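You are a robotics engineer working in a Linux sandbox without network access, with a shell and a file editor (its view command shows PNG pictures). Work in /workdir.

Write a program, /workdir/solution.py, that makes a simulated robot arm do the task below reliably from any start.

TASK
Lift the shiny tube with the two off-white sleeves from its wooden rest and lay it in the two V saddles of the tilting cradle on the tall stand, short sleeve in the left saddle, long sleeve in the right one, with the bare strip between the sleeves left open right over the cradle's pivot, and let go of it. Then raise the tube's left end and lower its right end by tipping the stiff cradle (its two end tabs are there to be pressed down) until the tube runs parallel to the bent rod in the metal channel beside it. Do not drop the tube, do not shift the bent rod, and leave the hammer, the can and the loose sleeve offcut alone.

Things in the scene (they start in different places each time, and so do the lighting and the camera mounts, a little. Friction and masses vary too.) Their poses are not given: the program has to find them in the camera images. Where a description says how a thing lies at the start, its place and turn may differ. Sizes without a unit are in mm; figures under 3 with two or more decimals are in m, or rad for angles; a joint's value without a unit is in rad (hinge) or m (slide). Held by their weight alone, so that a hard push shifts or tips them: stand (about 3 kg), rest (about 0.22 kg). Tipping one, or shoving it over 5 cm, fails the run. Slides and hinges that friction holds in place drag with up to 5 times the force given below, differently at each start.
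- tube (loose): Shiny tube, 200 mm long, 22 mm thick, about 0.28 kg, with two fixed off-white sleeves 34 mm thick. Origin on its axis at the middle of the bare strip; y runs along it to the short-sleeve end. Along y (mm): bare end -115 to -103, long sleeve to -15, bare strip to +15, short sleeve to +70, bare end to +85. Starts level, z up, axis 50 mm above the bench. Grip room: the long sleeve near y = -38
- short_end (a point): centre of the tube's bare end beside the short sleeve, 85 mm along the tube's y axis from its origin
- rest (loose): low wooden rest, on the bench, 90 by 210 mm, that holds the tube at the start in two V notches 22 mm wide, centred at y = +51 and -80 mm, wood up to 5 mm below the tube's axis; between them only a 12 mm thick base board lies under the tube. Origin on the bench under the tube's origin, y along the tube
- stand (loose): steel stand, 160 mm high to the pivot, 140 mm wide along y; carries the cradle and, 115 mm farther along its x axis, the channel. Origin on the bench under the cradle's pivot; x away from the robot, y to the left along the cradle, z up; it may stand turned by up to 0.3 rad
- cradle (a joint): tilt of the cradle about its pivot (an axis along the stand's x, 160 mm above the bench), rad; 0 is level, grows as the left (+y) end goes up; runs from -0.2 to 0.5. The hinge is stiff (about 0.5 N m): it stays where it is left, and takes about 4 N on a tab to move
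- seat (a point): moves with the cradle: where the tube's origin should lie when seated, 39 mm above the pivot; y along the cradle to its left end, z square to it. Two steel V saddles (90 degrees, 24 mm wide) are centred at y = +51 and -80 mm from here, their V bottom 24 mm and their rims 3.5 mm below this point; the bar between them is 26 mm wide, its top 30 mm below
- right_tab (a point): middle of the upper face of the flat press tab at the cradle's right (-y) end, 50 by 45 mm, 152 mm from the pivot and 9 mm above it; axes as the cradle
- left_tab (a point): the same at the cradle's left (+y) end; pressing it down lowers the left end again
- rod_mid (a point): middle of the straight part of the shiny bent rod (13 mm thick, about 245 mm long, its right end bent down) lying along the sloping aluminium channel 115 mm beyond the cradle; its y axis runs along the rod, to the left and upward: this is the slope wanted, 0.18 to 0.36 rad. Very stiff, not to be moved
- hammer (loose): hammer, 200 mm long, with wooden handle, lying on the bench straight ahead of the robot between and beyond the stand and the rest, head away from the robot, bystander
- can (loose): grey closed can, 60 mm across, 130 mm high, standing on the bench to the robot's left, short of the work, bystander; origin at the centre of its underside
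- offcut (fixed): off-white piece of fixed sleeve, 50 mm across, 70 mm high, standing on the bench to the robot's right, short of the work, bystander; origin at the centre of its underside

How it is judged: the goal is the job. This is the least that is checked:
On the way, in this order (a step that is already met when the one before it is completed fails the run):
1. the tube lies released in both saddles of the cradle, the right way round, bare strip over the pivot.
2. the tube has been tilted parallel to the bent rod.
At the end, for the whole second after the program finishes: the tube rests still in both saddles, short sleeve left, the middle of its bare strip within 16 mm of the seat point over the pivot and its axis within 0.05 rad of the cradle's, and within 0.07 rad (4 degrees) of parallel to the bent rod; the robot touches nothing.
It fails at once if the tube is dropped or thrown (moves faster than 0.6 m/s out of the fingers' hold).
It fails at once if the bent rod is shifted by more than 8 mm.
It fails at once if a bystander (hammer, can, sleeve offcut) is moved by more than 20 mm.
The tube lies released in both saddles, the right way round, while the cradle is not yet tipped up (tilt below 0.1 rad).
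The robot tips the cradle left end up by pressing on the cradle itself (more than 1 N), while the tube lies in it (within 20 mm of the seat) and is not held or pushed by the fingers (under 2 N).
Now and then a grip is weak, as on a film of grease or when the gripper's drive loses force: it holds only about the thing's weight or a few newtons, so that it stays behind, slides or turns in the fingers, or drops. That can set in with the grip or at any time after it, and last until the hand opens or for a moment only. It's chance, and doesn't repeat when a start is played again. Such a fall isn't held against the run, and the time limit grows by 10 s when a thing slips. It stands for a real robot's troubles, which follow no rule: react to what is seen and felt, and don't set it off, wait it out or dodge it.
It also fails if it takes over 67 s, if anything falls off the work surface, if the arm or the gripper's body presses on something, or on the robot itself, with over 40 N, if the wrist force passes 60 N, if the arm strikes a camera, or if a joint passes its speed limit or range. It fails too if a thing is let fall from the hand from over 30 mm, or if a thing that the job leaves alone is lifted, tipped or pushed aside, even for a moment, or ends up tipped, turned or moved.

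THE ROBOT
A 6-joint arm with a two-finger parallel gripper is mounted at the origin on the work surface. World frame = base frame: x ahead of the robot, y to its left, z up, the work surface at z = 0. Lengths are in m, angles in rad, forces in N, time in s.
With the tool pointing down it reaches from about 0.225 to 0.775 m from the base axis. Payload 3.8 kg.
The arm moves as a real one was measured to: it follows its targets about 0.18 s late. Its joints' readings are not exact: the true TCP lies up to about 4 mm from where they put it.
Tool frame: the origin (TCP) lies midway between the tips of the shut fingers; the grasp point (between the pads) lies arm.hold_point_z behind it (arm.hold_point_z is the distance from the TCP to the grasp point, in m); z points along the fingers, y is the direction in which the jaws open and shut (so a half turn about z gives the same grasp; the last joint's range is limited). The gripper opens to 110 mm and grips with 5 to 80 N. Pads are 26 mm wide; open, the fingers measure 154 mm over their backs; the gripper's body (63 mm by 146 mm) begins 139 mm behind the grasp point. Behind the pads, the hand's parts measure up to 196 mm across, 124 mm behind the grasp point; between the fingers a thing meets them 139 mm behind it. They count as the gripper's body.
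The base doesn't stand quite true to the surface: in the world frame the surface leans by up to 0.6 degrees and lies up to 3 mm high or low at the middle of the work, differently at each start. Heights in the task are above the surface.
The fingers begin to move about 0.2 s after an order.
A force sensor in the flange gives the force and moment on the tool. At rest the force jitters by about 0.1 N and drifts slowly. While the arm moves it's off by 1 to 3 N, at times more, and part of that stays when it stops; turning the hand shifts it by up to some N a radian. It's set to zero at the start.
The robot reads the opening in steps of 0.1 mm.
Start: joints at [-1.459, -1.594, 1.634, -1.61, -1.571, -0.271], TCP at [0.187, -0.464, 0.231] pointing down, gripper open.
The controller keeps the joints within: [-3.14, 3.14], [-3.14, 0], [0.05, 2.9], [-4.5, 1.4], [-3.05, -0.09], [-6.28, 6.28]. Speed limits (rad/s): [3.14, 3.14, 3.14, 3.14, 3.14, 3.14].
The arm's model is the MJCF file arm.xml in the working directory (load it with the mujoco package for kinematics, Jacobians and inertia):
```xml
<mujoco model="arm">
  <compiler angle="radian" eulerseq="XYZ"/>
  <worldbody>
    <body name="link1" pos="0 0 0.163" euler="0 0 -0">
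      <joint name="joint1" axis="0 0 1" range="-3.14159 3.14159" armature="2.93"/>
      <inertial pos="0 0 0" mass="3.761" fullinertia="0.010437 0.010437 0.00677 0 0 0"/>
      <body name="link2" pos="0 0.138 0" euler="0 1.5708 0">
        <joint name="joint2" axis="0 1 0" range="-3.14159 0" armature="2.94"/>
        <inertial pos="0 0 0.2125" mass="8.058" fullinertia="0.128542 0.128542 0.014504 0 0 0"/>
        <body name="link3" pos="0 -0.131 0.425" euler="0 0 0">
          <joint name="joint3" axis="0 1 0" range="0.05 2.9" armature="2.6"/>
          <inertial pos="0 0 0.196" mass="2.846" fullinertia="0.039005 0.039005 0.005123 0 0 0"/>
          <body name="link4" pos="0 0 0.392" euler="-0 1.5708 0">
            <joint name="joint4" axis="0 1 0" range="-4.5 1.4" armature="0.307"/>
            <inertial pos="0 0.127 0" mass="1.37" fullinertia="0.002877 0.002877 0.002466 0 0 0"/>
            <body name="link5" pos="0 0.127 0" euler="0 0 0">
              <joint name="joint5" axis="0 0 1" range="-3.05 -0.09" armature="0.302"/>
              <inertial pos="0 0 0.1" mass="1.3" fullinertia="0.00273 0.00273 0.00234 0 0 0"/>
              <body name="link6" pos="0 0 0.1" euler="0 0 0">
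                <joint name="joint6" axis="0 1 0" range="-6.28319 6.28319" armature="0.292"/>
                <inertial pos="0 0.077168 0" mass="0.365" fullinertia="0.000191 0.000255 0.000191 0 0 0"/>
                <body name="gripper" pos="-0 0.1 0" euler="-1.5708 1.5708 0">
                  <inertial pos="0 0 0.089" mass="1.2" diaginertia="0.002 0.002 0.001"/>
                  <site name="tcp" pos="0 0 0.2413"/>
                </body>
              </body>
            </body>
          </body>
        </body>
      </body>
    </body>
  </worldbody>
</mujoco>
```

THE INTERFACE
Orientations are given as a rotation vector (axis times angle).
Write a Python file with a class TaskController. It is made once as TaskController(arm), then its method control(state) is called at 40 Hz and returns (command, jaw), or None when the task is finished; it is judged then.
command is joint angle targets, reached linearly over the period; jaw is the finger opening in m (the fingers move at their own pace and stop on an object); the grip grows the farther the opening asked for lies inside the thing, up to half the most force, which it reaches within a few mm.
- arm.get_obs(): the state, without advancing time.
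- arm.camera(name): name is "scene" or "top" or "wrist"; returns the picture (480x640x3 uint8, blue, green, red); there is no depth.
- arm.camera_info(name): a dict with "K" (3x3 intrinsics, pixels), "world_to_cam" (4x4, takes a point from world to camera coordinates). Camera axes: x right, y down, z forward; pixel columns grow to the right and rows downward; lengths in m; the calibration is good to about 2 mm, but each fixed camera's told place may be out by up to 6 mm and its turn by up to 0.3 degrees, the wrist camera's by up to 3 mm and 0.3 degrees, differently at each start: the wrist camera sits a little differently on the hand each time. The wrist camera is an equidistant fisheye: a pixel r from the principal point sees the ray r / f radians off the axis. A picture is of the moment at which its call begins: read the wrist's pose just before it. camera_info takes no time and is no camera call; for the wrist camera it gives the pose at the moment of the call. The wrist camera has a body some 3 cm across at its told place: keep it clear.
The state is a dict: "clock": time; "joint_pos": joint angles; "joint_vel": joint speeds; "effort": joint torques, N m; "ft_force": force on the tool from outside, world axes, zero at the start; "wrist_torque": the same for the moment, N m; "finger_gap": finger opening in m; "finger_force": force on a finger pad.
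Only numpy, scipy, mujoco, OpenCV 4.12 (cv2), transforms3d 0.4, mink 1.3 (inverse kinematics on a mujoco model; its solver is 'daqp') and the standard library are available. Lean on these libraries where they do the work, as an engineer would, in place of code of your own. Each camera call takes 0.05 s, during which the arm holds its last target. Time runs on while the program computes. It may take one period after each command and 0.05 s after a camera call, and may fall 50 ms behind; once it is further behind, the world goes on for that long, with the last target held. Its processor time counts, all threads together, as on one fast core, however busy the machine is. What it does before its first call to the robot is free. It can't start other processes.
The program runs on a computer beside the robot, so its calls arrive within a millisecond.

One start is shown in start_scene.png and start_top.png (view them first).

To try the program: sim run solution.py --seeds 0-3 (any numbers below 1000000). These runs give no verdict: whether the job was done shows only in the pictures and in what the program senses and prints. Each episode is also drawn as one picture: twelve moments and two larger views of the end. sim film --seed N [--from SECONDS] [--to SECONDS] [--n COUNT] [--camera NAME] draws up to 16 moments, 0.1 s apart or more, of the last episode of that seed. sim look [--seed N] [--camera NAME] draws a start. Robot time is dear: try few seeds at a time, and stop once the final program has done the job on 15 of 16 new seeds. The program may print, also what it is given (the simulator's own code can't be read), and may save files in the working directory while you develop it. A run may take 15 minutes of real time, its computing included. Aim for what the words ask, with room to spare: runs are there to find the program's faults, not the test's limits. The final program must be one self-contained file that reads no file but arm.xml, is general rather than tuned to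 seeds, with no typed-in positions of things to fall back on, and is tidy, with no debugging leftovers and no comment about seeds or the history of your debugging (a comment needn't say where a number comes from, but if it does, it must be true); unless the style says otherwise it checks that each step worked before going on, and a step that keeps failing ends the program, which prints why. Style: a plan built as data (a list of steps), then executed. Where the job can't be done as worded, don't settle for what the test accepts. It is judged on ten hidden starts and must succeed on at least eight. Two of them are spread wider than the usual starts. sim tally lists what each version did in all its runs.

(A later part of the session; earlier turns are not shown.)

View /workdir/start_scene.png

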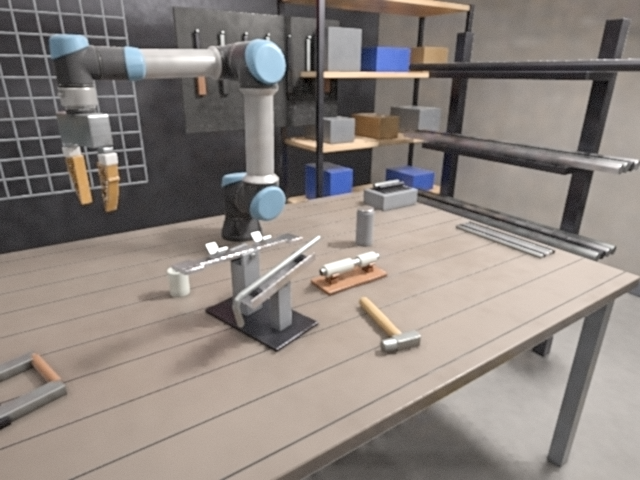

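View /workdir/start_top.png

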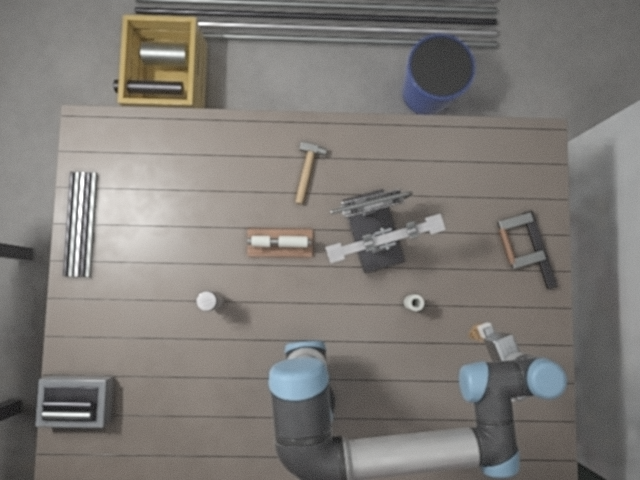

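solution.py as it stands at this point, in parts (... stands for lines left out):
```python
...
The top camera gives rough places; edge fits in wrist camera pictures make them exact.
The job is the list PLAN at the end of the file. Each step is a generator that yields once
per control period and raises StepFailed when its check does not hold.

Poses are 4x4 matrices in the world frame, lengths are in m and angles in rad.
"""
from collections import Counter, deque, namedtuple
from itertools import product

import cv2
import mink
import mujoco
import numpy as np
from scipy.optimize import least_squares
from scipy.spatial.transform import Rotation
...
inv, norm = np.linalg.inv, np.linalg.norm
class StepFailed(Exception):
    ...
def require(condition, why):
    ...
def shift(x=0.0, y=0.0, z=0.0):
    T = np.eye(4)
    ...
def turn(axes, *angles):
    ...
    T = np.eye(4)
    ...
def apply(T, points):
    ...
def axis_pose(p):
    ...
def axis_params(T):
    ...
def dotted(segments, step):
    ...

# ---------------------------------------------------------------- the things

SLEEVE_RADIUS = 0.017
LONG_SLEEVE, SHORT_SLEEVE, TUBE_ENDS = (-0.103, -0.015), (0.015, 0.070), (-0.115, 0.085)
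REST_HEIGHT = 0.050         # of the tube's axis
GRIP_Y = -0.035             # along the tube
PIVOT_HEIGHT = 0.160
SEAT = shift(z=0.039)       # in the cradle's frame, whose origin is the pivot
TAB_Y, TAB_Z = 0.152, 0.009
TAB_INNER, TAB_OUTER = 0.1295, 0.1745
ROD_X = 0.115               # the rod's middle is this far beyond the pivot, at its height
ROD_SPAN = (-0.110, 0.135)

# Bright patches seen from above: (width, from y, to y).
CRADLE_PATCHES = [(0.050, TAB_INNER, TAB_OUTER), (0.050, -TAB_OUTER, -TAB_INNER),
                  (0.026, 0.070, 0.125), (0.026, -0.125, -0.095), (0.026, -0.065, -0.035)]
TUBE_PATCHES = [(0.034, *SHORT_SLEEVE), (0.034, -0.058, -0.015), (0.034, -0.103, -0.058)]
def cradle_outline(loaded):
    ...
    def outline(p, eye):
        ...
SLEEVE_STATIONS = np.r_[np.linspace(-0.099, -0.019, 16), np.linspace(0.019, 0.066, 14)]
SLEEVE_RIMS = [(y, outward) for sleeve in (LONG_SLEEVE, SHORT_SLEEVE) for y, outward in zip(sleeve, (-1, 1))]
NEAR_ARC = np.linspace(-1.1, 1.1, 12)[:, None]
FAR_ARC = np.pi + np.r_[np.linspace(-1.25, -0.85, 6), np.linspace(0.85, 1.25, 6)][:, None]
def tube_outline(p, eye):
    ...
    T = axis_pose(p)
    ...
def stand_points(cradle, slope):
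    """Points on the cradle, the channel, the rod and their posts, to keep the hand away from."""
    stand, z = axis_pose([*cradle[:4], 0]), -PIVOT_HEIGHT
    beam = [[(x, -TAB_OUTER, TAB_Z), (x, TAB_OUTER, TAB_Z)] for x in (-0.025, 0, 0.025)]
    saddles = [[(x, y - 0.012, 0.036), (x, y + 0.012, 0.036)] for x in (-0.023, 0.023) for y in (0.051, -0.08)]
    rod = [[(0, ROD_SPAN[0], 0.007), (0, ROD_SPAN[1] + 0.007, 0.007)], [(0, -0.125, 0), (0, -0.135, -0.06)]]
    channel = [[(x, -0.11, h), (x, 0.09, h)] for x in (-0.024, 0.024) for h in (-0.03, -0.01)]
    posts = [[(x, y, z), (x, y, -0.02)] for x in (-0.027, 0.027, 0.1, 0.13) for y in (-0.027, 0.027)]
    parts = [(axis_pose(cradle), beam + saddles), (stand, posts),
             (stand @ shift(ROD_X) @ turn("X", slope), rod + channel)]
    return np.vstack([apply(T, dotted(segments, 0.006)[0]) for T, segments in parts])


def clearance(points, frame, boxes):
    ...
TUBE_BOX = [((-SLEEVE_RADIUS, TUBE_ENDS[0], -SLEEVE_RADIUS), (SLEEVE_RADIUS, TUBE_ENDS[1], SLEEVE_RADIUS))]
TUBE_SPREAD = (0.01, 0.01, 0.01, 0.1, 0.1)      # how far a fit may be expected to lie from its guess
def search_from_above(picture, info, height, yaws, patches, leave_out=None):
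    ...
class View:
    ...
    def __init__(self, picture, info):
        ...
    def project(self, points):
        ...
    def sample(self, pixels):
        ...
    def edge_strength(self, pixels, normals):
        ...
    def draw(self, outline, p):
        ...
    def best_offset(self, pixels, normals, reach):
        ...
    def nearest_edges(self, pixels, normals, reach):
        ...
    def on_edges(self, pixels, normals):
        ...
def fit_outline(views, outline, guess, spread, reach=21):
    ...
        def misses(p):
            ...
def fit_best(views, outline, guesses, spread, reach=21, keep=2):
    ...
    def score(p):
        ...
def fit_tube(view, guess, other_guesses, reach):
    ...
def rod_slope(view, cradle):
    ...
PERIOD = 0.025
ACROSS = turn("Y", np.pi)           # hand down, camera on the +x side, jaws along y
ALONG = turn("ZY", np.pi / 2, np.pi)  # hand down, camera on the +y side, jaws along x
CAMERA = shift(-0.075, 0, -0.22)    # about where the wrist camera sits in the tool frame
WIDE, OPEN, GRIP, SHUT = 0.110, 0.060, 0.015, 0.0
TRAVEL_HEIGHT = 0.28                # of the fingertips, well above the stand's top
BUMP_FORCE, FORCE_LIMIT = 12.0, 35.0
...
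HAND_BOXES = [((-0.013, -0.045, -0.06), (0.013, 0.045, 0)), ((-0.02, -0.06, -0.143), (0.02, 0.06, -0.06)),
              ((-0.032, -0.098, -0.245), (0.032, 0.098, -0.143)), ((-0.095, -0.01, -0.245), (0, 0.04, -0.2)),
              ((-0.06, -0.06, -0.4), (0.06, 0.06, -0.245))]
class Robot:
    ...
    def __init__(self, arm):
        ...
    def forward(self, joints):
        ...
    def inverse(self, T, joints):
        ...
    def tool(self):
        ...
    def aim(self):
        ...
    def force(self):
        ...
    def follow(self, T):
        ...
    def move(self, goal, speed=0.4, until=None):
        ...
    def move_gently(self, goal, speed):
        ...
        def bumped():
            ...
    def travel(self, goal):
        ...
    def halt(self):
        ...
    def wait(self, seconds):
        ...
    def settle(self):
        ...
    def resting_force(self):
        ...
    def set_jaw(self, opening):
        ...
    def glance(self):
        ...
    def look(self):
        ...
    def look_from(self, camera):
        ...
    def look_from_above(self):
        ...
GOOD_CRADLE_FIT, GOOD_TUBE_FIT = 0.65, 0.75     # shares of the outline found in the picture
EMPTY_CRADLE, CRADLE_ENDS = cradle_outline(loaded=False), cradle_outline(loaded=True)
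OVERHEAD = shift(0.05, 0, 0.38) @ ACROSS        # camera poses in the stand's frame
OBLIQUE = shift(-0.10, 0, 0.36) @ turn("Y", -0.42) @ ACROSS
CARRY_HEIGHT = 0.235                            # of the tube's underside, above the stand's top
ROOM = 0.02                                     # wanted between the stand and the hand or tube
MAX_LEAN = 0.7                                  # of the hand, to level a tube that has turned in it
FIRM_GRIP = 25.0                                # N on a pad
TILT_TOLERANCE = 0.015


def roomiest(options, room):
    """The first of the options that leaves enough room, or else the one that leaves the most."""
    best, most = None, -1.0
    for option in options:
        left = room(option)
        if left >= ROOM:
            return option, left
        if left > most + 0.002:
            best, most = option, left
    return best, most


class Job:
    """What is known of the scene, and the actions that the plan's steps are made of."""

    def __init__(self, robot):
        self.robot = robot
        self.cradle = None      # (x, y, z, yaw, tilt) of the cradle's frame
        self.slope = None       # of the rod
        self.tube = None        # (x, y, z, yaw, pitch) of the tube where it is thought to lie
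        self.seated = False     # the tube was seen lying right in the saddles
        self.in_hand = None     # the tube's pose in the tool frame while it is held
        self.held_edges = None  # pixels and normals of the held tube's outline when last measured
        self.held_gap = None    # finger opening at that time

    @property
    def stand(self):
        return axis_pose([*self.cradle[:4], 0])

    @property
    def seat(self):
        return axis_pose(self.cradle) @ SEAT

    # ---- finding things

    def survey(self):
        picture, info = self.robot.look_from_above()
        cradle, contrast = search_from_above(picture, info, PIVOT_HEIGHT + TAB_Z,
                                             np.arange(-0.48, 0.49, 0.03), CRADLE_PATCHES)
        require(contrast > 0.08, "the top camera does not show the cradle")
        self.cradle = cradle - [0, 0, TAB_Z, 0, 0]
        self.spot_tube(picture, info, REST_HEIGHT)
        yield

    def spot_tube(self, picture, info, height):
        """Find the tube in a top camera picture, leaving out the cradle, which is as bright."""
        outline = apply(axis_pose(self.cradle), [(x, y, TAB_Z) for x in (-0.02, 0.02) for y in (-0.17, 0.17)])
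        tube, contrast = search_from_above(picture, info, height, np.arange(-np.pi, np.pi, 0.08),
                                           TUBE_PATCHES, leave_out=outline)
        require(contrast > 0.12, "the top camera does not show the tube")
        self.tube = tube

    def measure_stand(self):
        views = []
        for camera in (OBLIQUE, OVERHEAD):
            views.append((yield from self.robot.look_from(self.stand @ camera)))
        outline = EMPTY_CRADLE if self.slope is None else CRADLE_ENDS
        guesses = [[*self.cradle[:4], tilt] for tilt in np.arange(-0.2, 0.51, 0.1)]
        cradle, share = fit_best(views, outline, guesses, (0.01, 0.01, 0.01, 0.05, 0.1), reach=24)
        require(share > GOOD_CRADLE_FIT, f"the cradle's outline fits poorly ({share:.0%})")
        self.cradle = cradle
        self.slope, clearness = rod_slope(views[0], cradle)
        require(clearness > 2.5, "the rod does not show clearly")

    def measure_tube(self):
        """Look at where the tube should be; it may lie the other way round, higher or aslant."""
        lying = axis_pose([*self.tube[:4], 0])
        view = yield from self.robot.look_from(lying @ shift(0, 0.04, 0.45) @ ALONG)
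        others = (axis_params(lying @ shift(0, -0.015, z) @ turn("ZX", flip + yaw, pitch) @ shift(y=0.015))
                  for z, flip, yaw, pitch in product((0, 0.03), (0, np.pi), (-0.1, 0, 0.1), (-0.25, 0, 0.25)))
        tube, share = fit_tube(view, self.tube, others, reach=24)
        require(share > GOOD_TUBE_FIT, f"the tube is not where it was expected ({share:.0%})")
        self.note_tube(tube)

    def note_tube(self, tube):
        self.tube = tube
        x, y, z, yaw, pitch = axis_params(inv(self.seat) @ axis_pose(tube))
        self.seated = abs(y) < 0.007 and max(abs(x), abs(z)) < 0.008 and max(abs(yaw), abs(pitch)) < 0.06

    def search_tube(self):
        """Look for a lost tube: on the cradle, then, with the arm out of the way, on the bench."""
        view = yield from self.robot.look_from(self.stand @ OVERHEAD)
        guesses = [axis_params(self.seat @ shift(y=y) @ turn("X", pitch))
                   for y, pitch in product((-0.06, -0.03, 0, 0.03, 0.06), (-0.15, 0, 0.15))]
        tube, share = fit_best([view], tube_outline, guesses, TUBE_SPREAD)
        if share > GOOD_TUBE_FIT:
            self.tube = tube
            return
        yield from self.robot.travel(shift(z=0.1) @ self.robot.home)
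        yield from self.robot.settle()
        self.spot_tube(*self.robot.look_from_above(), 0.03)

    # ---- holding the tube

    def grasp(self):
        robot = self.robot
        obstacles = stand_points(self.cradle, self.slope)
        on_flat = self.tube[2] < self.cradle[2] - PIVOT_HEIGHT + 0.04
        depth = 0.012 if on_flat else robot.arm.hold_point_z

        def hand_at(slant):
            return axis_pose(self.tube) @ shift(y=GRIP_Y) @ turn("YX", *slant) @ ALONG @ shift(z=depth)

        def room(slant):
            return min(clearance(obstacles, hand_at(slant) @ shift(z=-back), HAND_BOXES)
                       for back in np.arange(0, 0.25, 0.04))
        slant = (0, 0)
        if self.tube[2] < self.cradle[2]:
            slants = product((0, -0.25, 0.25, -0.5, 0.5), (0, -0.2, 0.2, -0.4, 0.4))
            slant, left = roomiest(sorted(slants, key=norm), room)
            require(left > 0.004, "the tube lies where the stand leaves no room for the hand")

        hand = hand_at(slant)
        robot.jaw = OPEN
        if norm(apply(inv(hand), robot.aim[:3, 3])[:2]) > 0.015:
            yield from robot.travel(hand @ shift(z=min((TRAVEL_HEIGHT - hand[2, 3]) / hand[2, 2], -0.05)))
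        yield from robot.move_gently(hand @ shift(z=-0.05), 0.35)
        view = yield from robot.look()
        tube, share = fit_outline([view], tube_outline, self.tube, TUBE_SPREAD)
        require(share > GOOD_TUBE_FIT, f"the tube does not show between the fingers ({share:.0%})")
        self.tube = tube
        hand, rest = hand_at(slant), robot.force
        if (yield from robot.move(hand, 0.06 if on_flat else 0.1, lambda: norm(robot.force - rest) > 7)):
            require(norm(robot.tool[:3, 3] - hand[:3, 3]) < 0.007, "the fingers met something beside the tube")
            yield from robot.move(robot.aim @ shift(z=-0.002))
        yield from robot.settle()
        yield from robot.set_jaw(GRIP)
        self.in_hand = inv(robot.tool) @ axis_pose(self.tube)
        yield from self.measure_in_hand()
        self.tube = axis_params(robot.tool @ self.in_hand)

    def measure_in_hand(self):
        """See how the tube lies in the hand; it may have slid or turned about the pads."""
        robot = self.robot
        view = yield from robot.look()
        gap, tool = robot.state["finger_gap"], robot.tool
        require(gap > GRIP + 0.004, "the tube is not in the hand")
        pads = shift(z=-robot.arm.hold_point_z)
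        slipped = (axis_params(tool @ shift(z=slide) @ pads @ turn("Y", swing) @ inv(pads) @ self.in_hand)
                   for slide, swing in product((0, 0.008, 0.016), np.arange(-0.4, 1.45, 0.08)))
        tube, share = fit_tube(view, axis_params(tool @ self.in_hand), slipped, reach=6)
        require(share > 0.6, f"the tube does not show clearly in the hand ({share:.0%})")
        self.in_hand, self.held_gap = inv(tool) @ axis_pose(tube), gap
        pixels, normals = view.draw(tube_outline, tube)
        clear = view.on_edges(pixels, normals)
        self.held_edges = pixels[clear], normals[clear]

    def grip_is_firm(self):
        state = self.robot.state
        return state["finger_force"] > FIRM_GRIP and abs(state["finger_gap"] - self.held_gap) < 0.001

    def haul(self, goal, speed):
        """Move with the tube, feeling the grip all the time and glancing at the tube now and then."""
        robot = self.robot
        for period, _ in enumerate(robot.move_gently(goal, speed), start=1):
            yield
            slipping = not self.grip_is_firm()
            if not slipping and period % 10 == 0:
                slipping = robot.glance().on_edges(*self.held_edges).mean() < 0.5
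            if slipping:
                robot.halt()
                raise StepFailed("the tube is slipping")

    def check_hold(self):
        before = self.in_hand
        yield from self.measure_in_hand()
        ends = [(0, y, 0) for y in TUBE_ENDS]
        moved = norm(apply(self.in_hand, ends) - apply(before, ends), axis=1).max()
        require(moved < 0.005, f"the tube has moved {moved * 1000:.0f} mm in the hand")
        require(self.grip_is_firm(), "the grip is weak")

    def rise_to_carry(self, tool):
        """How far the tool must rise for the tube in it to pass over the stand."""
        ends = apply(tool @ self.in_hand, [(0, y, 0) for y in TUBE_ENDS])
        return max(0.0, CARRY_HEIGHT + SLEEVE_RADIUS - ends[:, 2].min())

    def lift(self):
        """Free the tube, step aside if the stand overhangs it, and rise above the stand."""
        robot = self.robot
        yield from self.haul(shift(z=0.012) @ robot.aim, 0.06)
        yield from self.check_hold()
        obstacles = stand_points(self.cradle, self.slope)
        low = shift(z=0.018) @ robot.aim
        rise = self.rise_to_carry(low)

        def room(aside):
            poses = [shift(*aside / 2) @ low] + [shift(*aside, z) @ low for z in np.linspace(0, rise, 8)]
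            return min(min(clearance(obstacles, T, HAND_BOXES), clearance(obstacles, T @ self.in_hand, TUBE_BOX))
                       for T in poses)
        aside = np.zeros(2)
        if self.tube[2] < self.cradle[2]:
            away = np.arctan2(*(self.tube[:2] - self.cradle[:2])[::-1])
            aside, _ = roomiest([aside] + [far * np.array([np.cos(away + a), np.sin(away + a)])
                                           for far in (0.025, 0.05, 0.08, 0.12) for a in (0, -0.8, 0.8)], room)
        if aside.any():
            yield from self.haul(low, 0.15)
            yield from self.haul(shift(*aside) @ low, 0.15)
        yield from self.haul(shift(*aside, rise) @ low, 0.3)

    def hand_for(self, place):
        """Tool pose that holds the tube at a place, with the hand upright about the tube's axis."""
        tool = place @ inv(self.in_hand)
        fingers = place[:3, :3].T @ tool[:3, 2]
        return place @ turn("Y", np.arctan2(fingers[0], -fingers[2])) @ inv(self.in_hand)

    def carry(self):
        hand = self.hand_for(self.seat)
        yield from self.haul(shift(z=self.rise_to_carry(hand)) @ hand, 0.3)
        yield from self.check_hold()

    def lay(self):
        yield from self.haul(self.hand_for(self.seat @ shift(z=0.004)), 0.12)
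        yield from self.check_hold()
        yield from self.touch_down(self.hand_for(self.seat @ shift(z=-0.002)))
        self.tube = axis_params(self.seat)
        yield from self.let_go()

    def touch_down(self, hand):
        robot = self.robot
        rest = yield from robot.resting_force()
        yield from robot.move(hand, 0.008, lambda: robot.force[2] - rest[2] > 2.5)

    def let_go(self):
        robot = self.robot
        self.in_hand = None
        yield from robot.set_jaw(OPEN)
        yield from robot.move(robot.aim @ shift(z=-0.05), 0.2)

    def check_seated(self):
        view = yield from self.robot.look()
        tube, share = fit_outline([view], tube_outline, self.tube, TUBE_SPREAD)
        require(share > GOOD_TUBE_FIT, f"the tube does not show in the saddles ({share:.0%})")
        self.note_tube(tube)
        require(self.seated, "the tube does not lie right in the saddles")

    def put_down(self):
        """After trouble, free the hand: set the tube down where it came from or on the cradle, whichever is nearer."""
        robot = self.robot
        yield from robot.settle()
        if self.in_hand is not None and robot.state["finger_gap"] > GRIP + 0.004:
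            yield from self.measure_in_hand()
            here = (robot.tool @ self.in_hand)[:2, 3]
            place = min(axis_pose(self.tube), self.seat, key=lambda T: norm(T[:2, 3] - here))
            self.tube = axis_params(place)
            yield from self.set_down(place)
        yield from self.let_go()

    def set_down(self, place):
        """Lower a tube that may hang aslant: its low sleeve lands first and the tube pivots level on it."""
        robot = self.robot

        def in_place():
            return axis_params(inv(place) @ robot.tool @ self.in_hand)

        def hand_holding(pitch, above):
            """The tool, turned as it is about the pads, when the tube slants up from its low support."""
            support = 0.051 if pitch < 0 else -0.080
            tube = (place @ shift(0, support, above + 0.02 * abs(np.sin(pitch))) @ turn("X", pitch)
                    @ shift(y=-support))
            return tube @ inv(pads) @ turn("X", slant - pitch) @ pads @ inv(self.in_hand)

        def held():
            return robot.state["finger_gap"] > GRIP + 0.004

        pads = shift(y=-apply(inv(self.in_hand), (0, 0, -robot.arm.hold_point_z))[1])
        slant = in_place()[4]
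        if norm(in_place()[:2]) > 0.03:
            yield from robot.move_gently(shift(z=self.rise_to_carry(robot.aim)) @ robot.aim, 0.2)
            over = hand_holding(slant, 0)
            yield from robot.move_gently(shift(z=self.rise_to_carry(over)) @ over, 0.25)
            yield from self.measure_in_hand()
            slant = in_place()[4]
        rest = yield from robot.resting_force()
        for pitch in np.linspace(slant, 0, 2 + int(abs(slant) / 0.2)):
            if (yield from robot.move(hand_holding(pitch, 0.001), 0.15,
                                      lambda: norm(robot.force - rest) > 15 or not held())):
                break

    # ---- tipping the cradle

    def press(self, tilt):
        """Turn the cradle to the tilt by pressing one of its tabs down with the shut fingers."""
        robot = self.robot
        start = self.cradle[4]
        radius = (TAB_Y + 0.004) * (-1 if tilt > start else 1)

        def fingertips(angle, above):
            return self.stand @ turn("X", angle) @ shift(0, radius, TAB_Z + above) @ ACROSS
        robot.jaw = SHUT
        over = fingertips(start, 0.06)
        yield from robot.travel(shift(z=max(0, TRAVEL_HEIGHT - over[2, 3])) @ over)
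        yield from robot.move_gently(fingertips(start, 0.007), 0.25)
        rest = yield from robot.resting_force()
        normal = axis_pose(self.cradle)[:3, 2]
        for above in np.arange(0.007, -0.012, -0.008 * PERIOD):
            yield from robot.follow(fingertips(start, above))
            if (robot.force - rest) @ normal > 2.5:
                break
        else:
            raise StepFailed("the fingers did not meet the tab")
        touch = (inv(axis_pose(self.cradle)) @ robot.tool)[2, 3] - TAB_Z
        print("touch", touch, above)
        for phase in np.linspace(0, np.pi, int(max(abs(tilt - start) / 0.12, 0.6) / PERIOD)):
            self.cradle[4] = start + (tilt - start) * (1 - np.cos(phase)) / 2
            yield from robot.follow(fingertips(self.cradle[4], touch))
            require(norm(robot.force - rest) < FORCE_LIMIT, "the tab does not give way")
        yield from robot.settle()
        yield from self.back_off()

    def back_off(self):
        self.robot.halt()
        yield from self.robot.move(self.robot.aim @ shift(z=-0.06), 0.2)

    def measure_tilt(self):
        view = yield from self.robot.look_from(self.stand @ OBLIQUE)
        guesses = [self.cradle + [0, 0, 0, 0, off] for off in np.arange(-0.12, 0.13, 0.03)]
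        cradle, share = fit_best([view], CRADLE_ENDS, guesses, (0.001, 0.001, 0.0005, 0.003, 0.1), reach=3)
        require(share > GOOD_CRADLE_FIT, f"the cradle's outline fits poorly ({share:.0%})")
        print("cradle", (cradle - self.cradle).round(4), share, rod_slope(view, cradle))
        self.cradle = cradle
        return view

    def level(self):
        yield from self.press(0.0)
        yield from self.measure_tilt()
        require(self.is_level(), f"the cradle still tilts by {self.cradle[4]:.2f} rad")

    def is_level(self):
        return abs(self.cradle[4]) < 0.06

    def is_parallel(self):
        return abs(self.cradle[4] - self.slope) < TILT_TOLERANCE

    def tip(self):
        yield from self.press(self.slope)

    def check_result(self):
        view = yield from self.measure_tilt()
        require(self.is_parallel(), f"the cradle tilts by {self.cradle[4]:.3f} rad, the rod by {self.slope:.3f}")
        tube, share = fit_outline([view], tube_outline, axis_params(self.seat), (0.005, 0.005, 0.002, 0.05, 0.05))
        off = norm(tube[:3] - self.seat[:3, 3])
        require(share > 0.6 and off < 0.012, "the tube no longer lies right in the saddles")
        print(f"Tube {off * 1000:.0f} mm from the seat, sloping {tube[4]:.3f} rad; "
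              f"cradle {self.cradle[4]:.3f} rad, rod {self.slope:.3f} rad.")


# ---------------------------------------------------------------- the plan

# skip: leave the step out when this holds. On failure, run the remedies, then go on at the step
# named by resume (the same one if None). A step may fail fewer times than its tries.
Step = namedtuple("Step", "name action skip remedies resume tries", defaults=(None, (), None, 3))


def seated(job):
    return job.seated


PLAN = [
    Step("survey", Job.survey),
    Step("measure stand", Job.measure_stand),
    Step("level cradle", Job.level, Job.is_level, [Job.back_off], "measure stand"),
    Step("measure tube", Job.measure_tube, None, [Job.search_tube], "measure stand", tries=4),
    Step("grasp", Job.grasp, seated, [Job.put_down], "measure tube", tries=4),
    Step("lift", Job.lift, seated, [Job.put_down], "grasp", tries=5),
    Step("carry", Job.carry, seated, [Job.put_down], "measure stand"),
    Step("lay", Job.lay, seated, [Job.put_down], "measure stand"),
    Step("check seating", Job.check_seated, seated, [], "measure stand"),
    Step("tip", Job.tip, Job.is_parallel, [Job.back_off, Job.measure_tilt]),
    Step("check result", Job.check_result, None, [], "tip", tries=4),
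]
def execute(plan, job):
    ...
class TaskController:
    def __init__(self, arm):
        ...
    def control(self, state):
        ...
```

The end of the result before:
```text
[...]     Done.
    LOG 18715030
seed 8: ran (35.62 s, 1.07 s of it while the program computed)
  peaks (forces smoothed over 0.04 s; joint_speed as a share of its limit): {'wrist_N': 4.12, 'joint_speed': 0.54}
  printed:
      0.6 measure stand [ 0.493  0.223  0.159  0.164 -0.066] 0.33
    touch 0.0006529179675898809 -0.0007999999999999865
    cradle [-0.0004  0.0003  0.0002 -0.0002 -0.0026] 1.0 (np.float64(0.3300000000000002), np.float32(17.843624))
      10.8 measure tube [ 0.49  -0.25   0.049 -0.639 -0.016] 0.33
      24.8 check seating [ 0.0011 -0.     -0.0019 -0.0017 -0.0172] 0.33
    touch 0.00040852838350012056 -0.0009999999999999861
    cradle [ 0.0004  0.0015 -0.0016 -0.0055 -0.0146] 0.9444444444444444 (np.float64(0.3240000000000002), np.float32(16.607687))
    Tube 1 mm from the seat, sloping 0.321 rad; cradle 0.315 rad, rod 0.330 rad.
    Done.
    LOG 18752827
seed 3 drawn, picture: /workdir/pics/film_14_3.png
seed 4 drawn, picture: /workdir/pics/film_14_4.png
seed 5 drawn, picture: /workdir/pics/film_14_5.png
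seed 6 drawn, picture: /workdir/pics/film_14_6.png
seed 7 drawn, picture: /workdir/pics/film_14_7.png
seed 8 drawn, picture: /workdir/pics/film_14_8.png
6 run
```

```bash
cd /workdir; cat > dev/z.py <<'E'
import sys,pickle,cv2,numpy as np
out=[]
for n in sys.argv[1:]:
    L=pickle.load(open('data/log_%s.pkl'%n,'rb'))
    i=L['fits'][-1][0]; im=cv2.resize(L['views'][i][0],None,fx=4,fy=4,interpolation=cv2.INTER_CUBIC)
    F=[f for f in L['fits'] if f[0]==i]
    for f,c in((max(F[:-1],key=lambda f:f[3]),(0,0,255)),(F[-1],(255,0,0))):
        for u in f[1]: cv2.circle(im,tuple(np.round((u+.5)*4-.5).astype(int)),1,c,-1)
    out.append(im[140*4:255*4,110*4:530*4])
cv2.imwrite('pics/m.png',np.vstack(out))
E
python dev/z.py 18682690 18687758 18752827
```

View /workdir/pics/m.png

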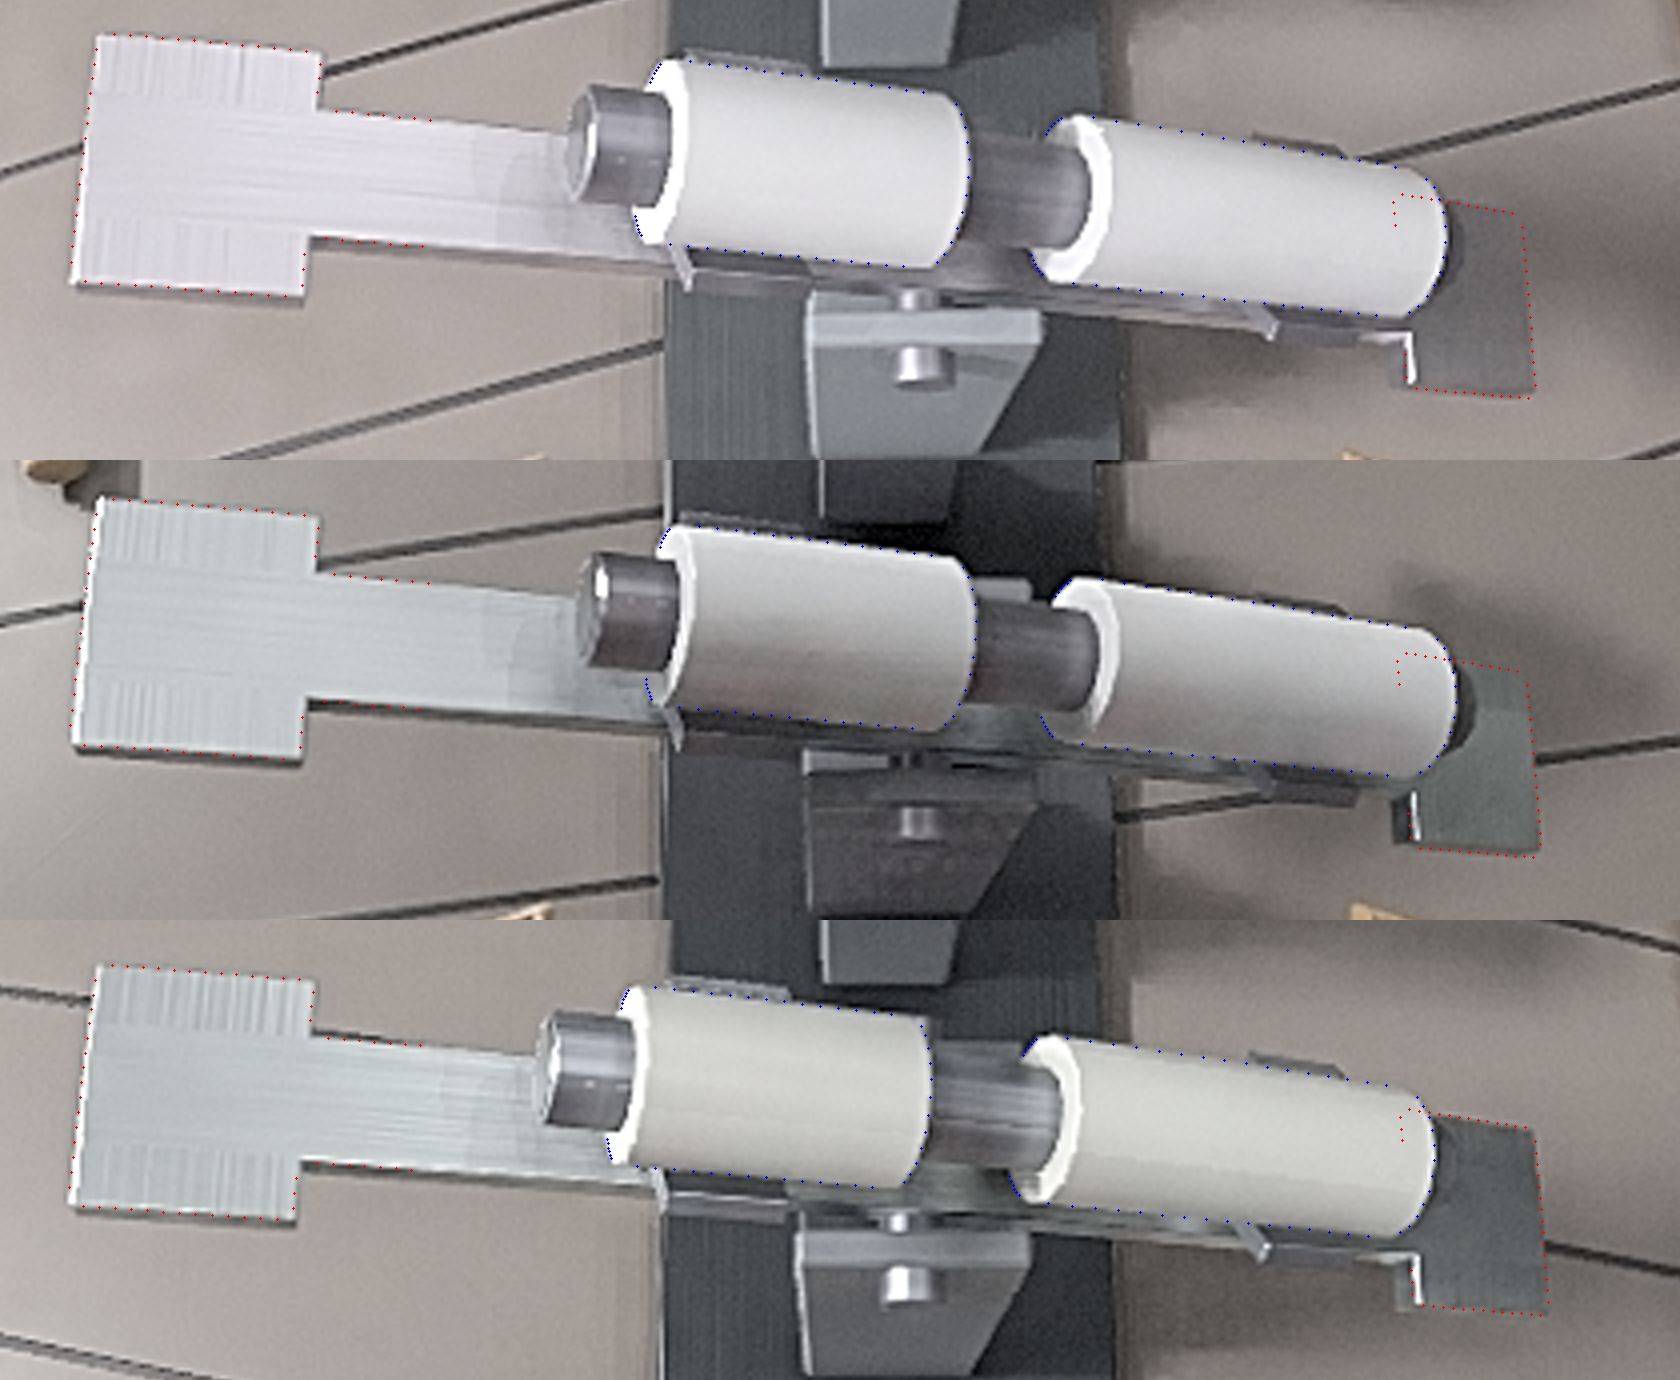

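```bash
cd /workdir; cat > dev/off2.py <<'E'
import sys,pickle; sys.path.insert(0,'/workdir')
from solution import *
np.set_printoptions(precision=4,suppress=True,linewidth=200)
def streak(view,T,al,ac):
    along, across = np.meshgrid(al,ac)
    strip = np.stack([np.zeros_like(along), along, across], axis=-1)
    slopes = np.arange(0.10, 0.45, 0.002)
    pr = [view.sample(view.project(apply(T @ turn("X", s), strip))).mean(axis=1) for s in slopes]
    sh = (np.diff(pr, axis=1) ** 2).sum(axis=(1, 2)); return slopes[sh.argmax()].round(3)
for n in sys.argv[1:]:
    L=pickle.load(open('data/log_%s.pkl'%n,'rb'))
    V=[View(*L['views'][i][:2]) for i in(0,1)]
    c,_=fit_outline(V,EMPTY_CRADLE,L['fits'][0][4],(.01,.01,.01,.05,.1),24); sl=rod_slope(V[0],c)[0]
    ids=sorted({f[0] for f in L['fits'] if f[4][4]>.15 and f[0]>8})
    for i in ids:
        v=View(*L['views'][i][:2]); g=np.r_[c[:4],sl]
        a,sa=fit_outline([v],CRADLE_ENDS,g,(1e-5,1e-5,1e-5,1e-5,.1),3)
        seat=axis_params(axis_pose(g)@SEAT)
        b,sb=fit_outline([v],tube_outline,seat,(.005,.005,.005,1e-5,.1),12)
        d,sd=fit_outline([v],tube_outline,seat,(.005,.005,.005,.1,.1),12)
        print(n,i,'rod %.3f now %.3f | cradle %+.3f %.2f | tube fixed yaw %+.3f %.2f | free %+.3f yaw %+.3f| streak %+.3f'%(sl,rod_slope(v,c)[0],a[4]-sl,sa,b[4]-sl,sb,d[4]-sl,d[3]-c[3],streak(v,axis_pose([*c[:4],0]),np.arange(-.09,.06,.003),np.arange(-.03,.11,.002))-sl))
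E
python dev/off2.py 18668970 18682690 18687758 18674320 18715030 18752827
```

```text
18668970 23 rod 0.310 now 0.314 | cradle -0.011 0.94 | tube fixed yaw -0.007 0.99 | free +0.001 yaw +0.005| streak -0.008
18682690 24 rod 0.364 now 0.364 | cradle +0.004 0.69 | tube fixed yaw +0.005 1.00 | free +0.000 yaw -0.003| streak +0.018
18682690 25 rod 0.364 now 0.364 | cradle +0.025 0.62 | tube fixed yaw +0.027 1.00 | free +0.021 yaw -0.003| streak +0.036
18687758 27 rod 0.352 now 0.352 | cradle -0.005 0.81 | tube fixed yaw -0.002 0.99 | free -0.003 yaw -0.001| streak +0.008
18687758 28 rod 0.352 now 0.352 | cradle +0.012 0.76 | tube fixed yaw +0.015 1.00 | free +0.012 yaw -0.002| streak +0.018
18674320 24 rod 0.338 now 0.336 | cradle +0.007 0.92 | tube fixed yaw +0.011 0.98 | free +0.002 yaw -0.005| streak +0.028
18715030 22 rod 0.280 now 0.280 | cradle -0.006 0.92 | tube fixed yaw -0.003 1.00 | free -0.003 yaw +0.000| streak -0.000
18752827 26 rod 0.330 now 0.330 | cradle +0.004 0.81 | tube fixed yaw -0.001 1.00 | free -0.010 yaw -0.006| streak +0.024
```

```bash
cd /workdir; python - <<'E'
s=open('solution.py').read()
def rep(a,b):
    global s
    assert s.count(a)==1,(s.count(a),a)
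    s=s.replace(a,b)
def cut(a,b,new):
    global s
    i=s.index(a); j=s.index(b,i); s=s[:i]+new+s[j:]
rep('''        self.seated = False     # the tube was seen lying right in the saddles
''','''        self.stand_known = self.tube_known = False      # measured closely, and not disturbed since
        self.lost = False       # the tube is neither in the hand nor where it was thought to lie
        self.seated = False     # the tube was seen lying right in the saddles
''')
rep('''        require(clearness > 2.5, "the rod does not show clearly")
''','''        require(clearness > 2.0, "the rod does not show clearly")
        self.stand_known = True
''')
rep('''        self.tube = tube
        x, y, z''','''        self.tube, self.tube_known = tube, True
        x, y, z''')
rep('''        if share > GOOD_TUBE_FIT:
            self.tube = tube
            return
        yield from self.robot.travel(shift(z=0.1) @ self.robot.home)
        yield from self.robot.settle()
        self.spot_tube(*self.robot.look_from_above(), 0.03)
''','''        if share > GOOD_TUBE_FIT:
            self.tube = tube
        else:
            yield from self.robot.travel(shift(z=0.1) @ self.robot.home)
            yield from self.robot.settle()
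            self.spot_tube(*self.robot.look_from_above(), 0.03)
        self.lost = False

    def doubt_stand(self):
        self.stand_known = False
        yield from self.doubt_tube()

    def doubt_tube(self):
        self.tube_known = self.seated = False
        yield

    def give_tube_up_for_lost(self):
        self.lost = True
        yield from self.doubt_stand()
''')
rep('''        gap, tool = robot.state["finger_gap"], robot.tool
        require(gap > GRIP + 0.004, "the tube is not in the hand")
''','''        gap, tool = robot.state["finger_gap"], robot.tool
        require(self.holding(), "the tube is not in the hand")
''')
rep('''    def grip_is_firm(self):''','''    def holding(self):
        return self.in_hand is not None and self.robot.state["finger_gap"] > GRIP + 0.004

    def grip_is_firm(self):''')
cut("    def put_down(self):","    # ---- tipping",'''    # ---- getting out of trouble with the tube

    def put_down(self):
        """Free the hand: set the tube down where it was taken or on the cradle, whichever is nearer."""
        robot = self.robot
        yield from robot.settle()
        if self.holding():
            with suppress(StepFailed):  # if it does not show, go by its last known pose and by feel
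                yield from self.measure_in_hand()
            here = (robot.tool @ self.in_hand)[:2, 3]
            seat = axis_params(self.seat)
            on_cradle = norm(seat[:2] - here) < norm(self.tube[:2] - here)
            if on_cradle:
                self.tube = seat
                yield from self.doubt_stand()
            yield from self.set_down(MAX_LEAN if on_cradle else 0.0)
        if self.in_hand is not None and not self.holding():
            yield from self.give_tube_up_for_lost()
        yield from self.let_go()

    def set_down(self, max_lean):
        """Lower the tube to self.tube. If it hangs aslant, its low sleeve lands first and it pivots level."""
        robot, place = self.robot, axis_pose(self.tube)
        jaws = robot.aim[:3, 1]
        hand = turn("Z", self.tube[3] - np.arctan2(-jaws[1], -jaws[0])) @ robot.aim
        hand[:3, 3] = 0

        def slant():
            return axis_params(robot.tool @ self.in_hand)[4] - self.tube[4]

        def tool_at(pitch):
            """Where the tool is when the tube rises at this pitch from its low support."""
            support = SUPPORTS_Y[0] if pitch < 0 else SUPPORTS_Y[1]
            grip_y = apply(inv(self.in_hand), (0, 0, -robot.arm.hold_point_z))[1]
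            tube = place @ shift(0, support, 0.001 + 0.02 * abs(np.sin(pitch))) @ turn("X", pitch)
            return shift(*apply(tube, (0, grip_y - support, 0))) @ hand @ inv(self.in_hand @ shift(y=grip_y)) @ \\
                in_hand_turn()

        def in_hand_turn():
            return shift(*-self.in_hand[:3, 3]) @ self.in_hand

        if norm((robot.tool @ self.in_hand)[:2, 3] - self.tube[:2]) > 0.04:
            for over in (robot.aim, tool_at(slant())):
                yield from robot.move_gently(shift(z=self.rise_to_carry(over)) @ over, 0.25)
        yield from self.lean(hand, max_lean)
        rest = yield from robot.resting_force()
        for pitch in np.linspace(slant(), 0, 2 + int(abs(slant()) / 0.2)):
            if (yield from robot.move(tool_at(pitch), 0.15,
                                      lambda: norm(robot.force - rest) > 15 or not self.holding())):
                break

''')
cut("    def set_down(self, max_lean):","    # ---- tipping",'''    def set_down(self, max_lean):
        """Lower the tube to self.tube. If it hangs aslant, its low sleeve lands first and it pivots level."""
        robot, place = self.robot, axis_pose(self.tube)

        def slant():
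            return axis_params(robot.aim @ self.in_hand)[4] - self.tube[4]

        def tool_at(pitch, lean=0.0):
            """Where the tool is when the tube rises at this pitch from its low support."""
            jaws = robot.aim[:3, 1]
            tool = turn("ZXZ", self.tube[3], lean, -np.arctan2(-jaws[1], -jaws[0])) @ robot.aim
            grip_y = apply(inv(self.in_hand), (0, 0, -robot.arm.hold_point_z))[1]
            support = SUPPORTS_Y[0] if pitch < 0 else SUPPORTS_Y[1]
            tube = place @ shift(0, support, 0.001 + 0.02 * abs(np.sin(pitch))) @ turn("X", pitch)
            return shift(*apply(tube, (0, grip_y - support, 0)) - apply(tool @ self.in_hand, (0, grip_y, 0))) @ tool

        def pass_over(tool):
            yield from robot.move_gently(shift(z=self.rise_to_carry(tool)) @ tool, 0.25)

        if norm((robot.aim @ self.in_hand)[:2, 3] - self.tube[:2]) > 0.04:
            yield from pass_over(robot.aim)
            yield from pass_over(tool_at(slant()))
        if max_lean and abs(slant()) > 0.1 and self.grip_is_firm():
            over = tool_at(slant(), lean=-np.clip(slant(), -max_lean, max_lean))
            yield from robot.move_gently(shift(z=max(0, robot.aim[2, 3] - over[2, 3])) @ over, 0.15)
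        with suppress(StepFailed):
            yield from self.measure_in_hand()
        rest = yield from robot.resting_force()
        for pitch in np.linspace(slant(), 0, 2 + int(abs(slant()) / 0.2)):
            if (yield from robot.move(tool_at(pitch), 0.15,
                                      lambda: norm(robot.force - rest) > 12 or not self.holding())):
                break

''')
rep("from itertools import product","from contextlib import suppress\nfrom itertools import product")
rep("PIVOT_HEIGHT = 0.160\n","SUPPORTS_Y = (0.051, -0.080)  # the rest's notches and the cradle's saddles\nPIVOT_HEIGHT = 0.160\n")
rep("for y in (0.051, -0.08)]","for y in SUPPORTS_Y]")
rep('        print("touch", touch, above)\n','')
cut("    def measure_tilt(self):","# ---------------------------------------------------------------- the plan",'''    def is_level(self):
        return -0.12 < self.cradle[4] < 0.07

    def level(self):
        yield from self.press(0.0)
        yield from self.doubt_tube()
        yield from self.measure_stand()
        require(self.is_level(), f"the cradle still tilts by {self.cradle[4]:.2f} rad")

    def is_parallel(self):
        return abs(self.cradle[4] - self.slope) < TILT_TOLERANCE

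    def tip(self):
        yield from self.press(self.slope)

    def measure_tilt(self):
        """Take the cradle's tilt from the tube in it, seen from where the rod's slope was measured."""
        view = yield from self.robot.look_from(self.stand @ OBLIQUE)
        guesses = [axis_params(self.stand @ turn("X", tilt) @ SEAT) for tilt in np.arange(-0.1, 0.51, 0.04)]
        tube, share = fit_best([view], tube_outline, guesses, (0.005, 0.005, 0.005, 1e-5, 0.1), reach=12)
        require(share > GOOD_TUBE_FIT, f"the tube does not show in the saddles ({share:.0%})")
        self.tube, self.cradle[4] = tube, tube[4]

    def check_result(self):
        yield from self.measure_tilt()
        report = f"the tube slopes by {self.tube[4]:.3f} rad, the rod by {self.slope:.3f} rad"
        require(self.is_parallel(), report)
        off = norm(self.tube[:3] - self.seat[:3, 3])
        require(off < 0.012, f"the tube has moved to {off * 1000:.0f} mm from the seat")
        print(f"The bare strip is {off * 1000:.0f} mm from the seat; {report}.")


''')
cut("# skip: leave the step out","class TaskController",'''# A step is left out while its skip condition holds. When it fails, its remedies are run and the
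# plan goes on at the step named by resume (the same step if None), until its tries are used up.
Step = namedtuple("Step", "name action skip remedies resume tries", defaults=(None, (), None, 3))


def seated(job):
    return job.seated


PLAN = [
    Step("survey", Job.survey),
    Step("search for tube", Job.search_tube, lambda job: not job.lost),
    Step("measure stand", Job.measure_stand, lambda job: job.stand_known),
    Step("level cradle", Job.level, Job.is_level, [Job.back_off, Job.doubt_stand], "measure stand"),
    Step("measure tube", Job.measure_tube, lambda job: job.tube_known, [Job.give_tube_up_for_lost],
         "search for tube"),
    Step("grasp", Job.grasp, seated, [Job.put_down, Job.doubt_tube], "search for tube", tries=4),
    Step("lift", Job.lift, seated, [Job.put_down], "search for tube", tries=5),
    Step("carry", Job.carry, seated, [Job.put_down, Job.doubt_tube], "search for tube"),
    Step("lay", Job.lay, seated, [Job.put_down, Job.doubt_tube], "search for tube"),
    Step("check seating", Job.check_seated, seated, [Job.doubt_stand], "search for tube"),
    Step("tip", Job.tip, Job.is_parallel, [Job.back_off, Job.measure_tilt]),
    Step("check result", Job.check_result, resume="tip"),
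]


def attempt(name, action, job):
    """Run an action; give whether it worked, and say why if it did not."""
    try:
        yield from action(job)
    except StepFailed as why:
        print(f"{job.robot.state['clock']:.1f} s, {name}: {why}.")
        return False
    return True


def execute(plan, job):
    """Run the steps in order, until all have worked or one keeps failing."""
    names, failures, at = [step.name for step in plan], Counter(), 0
    while at < len(plan):
        step = plan[at]
        if (step.skip and step.skip(job)) or (yield from attempt(step.name, step.action, job)):
            at += 1
            continue
        for remedy in step.remedies:
            for _ in range(3):
                if (yield from attempt(f"recovering from {step.name}", remedy, job)):
                    break
            else:
                print(f"Giving up: cannot recover from the failed step '{step.name}'.")
                return
        failures[step.name] += 1
        if failures[step.name] >= step.tries:
            print(f"Giving up: the step '{step.name}' failed {step.tries} times.")
            return
        at = names.index(step.resume or step.name)
    print("Done.")


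''')
rep("TILT_TOLERANCE = 0.015","TILT_TOLERANCE = 0.02")
open('solution.py','w').write(s)
E
cat > dev/reach.py <<'E'
import sys; sys.path.insert(0,'/workdir')
from solution import *
q0=np.array([-1.459, -1.594, 1.634, -1.61, -1.571, -0.271])
class A:
    hold_point_z=.0189
    def get_obs(s): return dict(joint_pos=q0)
r=Robot(A())
for x,y,a in product((.34,.38,.42,.6,.66),(-.38,-.12,-.04,.04,.12,.38),(-.33,.33)):
    r.target=q0.copy(); S=axis_pose([x,y,.16,a,0]); n=0;mx=0
    U=axis_pose([.55,-np.sign(y)*.3,.05,.9,0])
    try:
        for nm,T in (('obl',S@OBLIQUE@inv(CAMERA)),('over',S@OVERHEAD@inv(CAMERA)),('tube',U@shift(0,.04,.45)@ALONG@inv(CAMERA)),('seat',S@shift(0,-.035,.12)@ALONG),('tab',S@shift(0,-.156,.12)@ACROSS),('tab2',S@turn('X',.36)@shift(0,-.156,.07)@ACROSS),('obl2',S@OBLIQUE@inv(CAMERA))):
            p=r.target
            for _ in r.travel(T): n+=1; mx=max(mx,np.abs(r.target-p).max()*40); p=r.target
        if n>400 or mx>2: print(x,y,a,'t',n/40,mx.round(2),r.target.round(2))
    except StepFailed as e: print(x,y,a,nm,e)
E
python dev/reach.py
```

```text
0.34 -0.38 0.33 obl2 [ 0.395 -0.541  0.269] is out of reach
0.34 -0.12 -0.33 t 11.275 1.73 [-1.57 -2.65  2.05 -1.11 -1.17 -1.22]
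0.34 -0.04 -0.33 t 12.875 1.71 [-1.13 -2.7   2.09 -1.25 -1.27 -0.75]
0.34 -0.04 0.33 t 10.525 1.73 [-1.57 -2.47  1.97 -0.93 -1.17 -1.93]
0.34 0.04 -0.33 t 14.925 1.74 [-0.19 -2.51  2.13 -1.6  -1.63  0.13]
0.34 0.04 0.33 t 16.8 1.72 [-1.58 -2.64  1.96 -0.74 -1.18 -1.94]
0.34 0.12 -0.33 t 15.6 1.7 [ 0.35 -2.31  2.08 -1.68 -1.83  0.63]
0.34 0.12 0.33 obl [0.256 0.027 0.287] is out of reach
0.34 0.38 -0.33 t 17.05 1.78 [ 0.99 -1.67  1.66 -1.67 -1.98  1.3 ]
0.34 0.38 0.33 t 15.875 1.74 [ 0.75 -2.    1.96 -1.93 -1.74  0.39]
0.38 -0.38 0.33 obl2 [ 0.435 -0.541  0.225] is out of reach
0.38 -0.04 -0.33 t 10.15 1.74 [-0.69 -2.5   2.12 -1.59 -1.43 -0.33]
0.38 0.04 -0.33 t 12.7 1.76 [-0.14 -2.39  2.11 -1.7  -1.65  0.17]
0.38 0.04 0.33 t 10.3 1.73 [-1.04 -2.49  2.04 -1.21 -1.16 -1.35]
0.38 0.12 -0.33 t 13.625 1.71 [ 0.29 -2.23  2.06 -1.75 -1.81  0.57]
0.38 0.12 0.33 t 11.375 1.75 [-0.56 -2.49  2.09 -1.45 -1.25 -0.84]
0.38 0.38 -0.33 t 15.625 1.78 [ 0.92 -1.63  1.64 -1.71 -1.97  1.22]
0.38 0.38 0.33 t 13.975 1.77 [ 0.67 -1.95  1.94 -1.96 -1.71  0.31]
0.42 -0.38 0.33 obl2 [ 0.475 -0.541  0.181] is out of reach
0.42 0.04 -0.33 t 11.75 1.78 [-0.11 -2.28  2.09 -1.79 -1.66  0.2 ]
0.42 0.12 -0.33 t 12.6 1.73 [ 0.24 -2.14  2.03 -1.82 -1.79  0.53]
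0.42 0.12 0.33 t 10.35 1.75 [-0.43 -2.35  2.08 -1.61 -1.29 -0.71]
0.42 0.38 -0.33 t 14.625 1.79 [ 0.86 -1.59  1.61 -1.75 -1.96  1.15]
0.42 0.38 0.33 t 12.95 1.79 [ 0.6  -1.89  1.9  -1.99 -1.68  0.25]
0.6 -0.38 -0.33 obl2 [ 0.545 -0.541  0.214] is out of reach
0.6 -0.38 0.33 tab [ 0.631 -0.472  0.28 ] is out of reach
0.6 -0.12 0.33 obl2 [ 0.655 -0.281  0.247] is out of reach
0.6 -0.04 0.33 t 10.05 1.76 [-0.61 -1.81  1.82 -1.83 -1.24 -0.89]
0.6 0.04 -0.33 t 10.25 1.77 [-0.06 -1.8   1.84 -2.02 -1.68  0.25]
0.6 0.12 -0.33 t 10.775 1.77 [ 0.14 -1.73  1.78 -2.   -1.76  0.43]
0.6 0.12 0.33 t 10.05 1.76 [-0.22 -1.84  1.86 -1.96 -1.36 -0.51]
0.6 0.38 -0.33 t 12.875 1.79 [ 0.63 -1.35  1.35 -1.83 -1.91  0.91]
0.6 0.38 0.33 t 11.85 1.79 [ 0.4  -1.57  1.64 -2.06 -1.6   0.06]
0.66 -0.38 -0.33 tab [ 0.626 -0.478  0.28 ] is out of reach
0.66 -0.38 0.33 seat [ 0.671 -0.413  0.28 ] is out of reach
0.66 -0.12 0.33 tab2 [ 0.714 -0.279  0.191] is out of reach
0.66 -0.04 0.33 obl2 [ 0.715 -0.201  0.225] is out of reach
0.66 0.04 -0.33 t 10.275 1.78 [-0.05 -1.65  1.72 -2.04 -1.68  0.26]
0.66 0.04 0.33 obl2 [ 0.715 -0.121  0.269] is out of reach
0.66 0.12 -0.33 t 10.725 1.79 [ 0.12 -1.6   1.66 -2.02 -1.75  0.42]
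0.66 0.12 0.33 t 12.0 1.79 [-0.19 -1.68  1.74 -1.99 -1.37 -0.48]
0.66 0.38 -0.33 t 14.25 1.79 [ 0.57 -1.24  1.22 -1.82 -1.9   0.86]
0.66 0.38 0.33 t 14.6 1.79 [ 0.35 -1.45  1.52 -2.06 -1.58  0.02]
```

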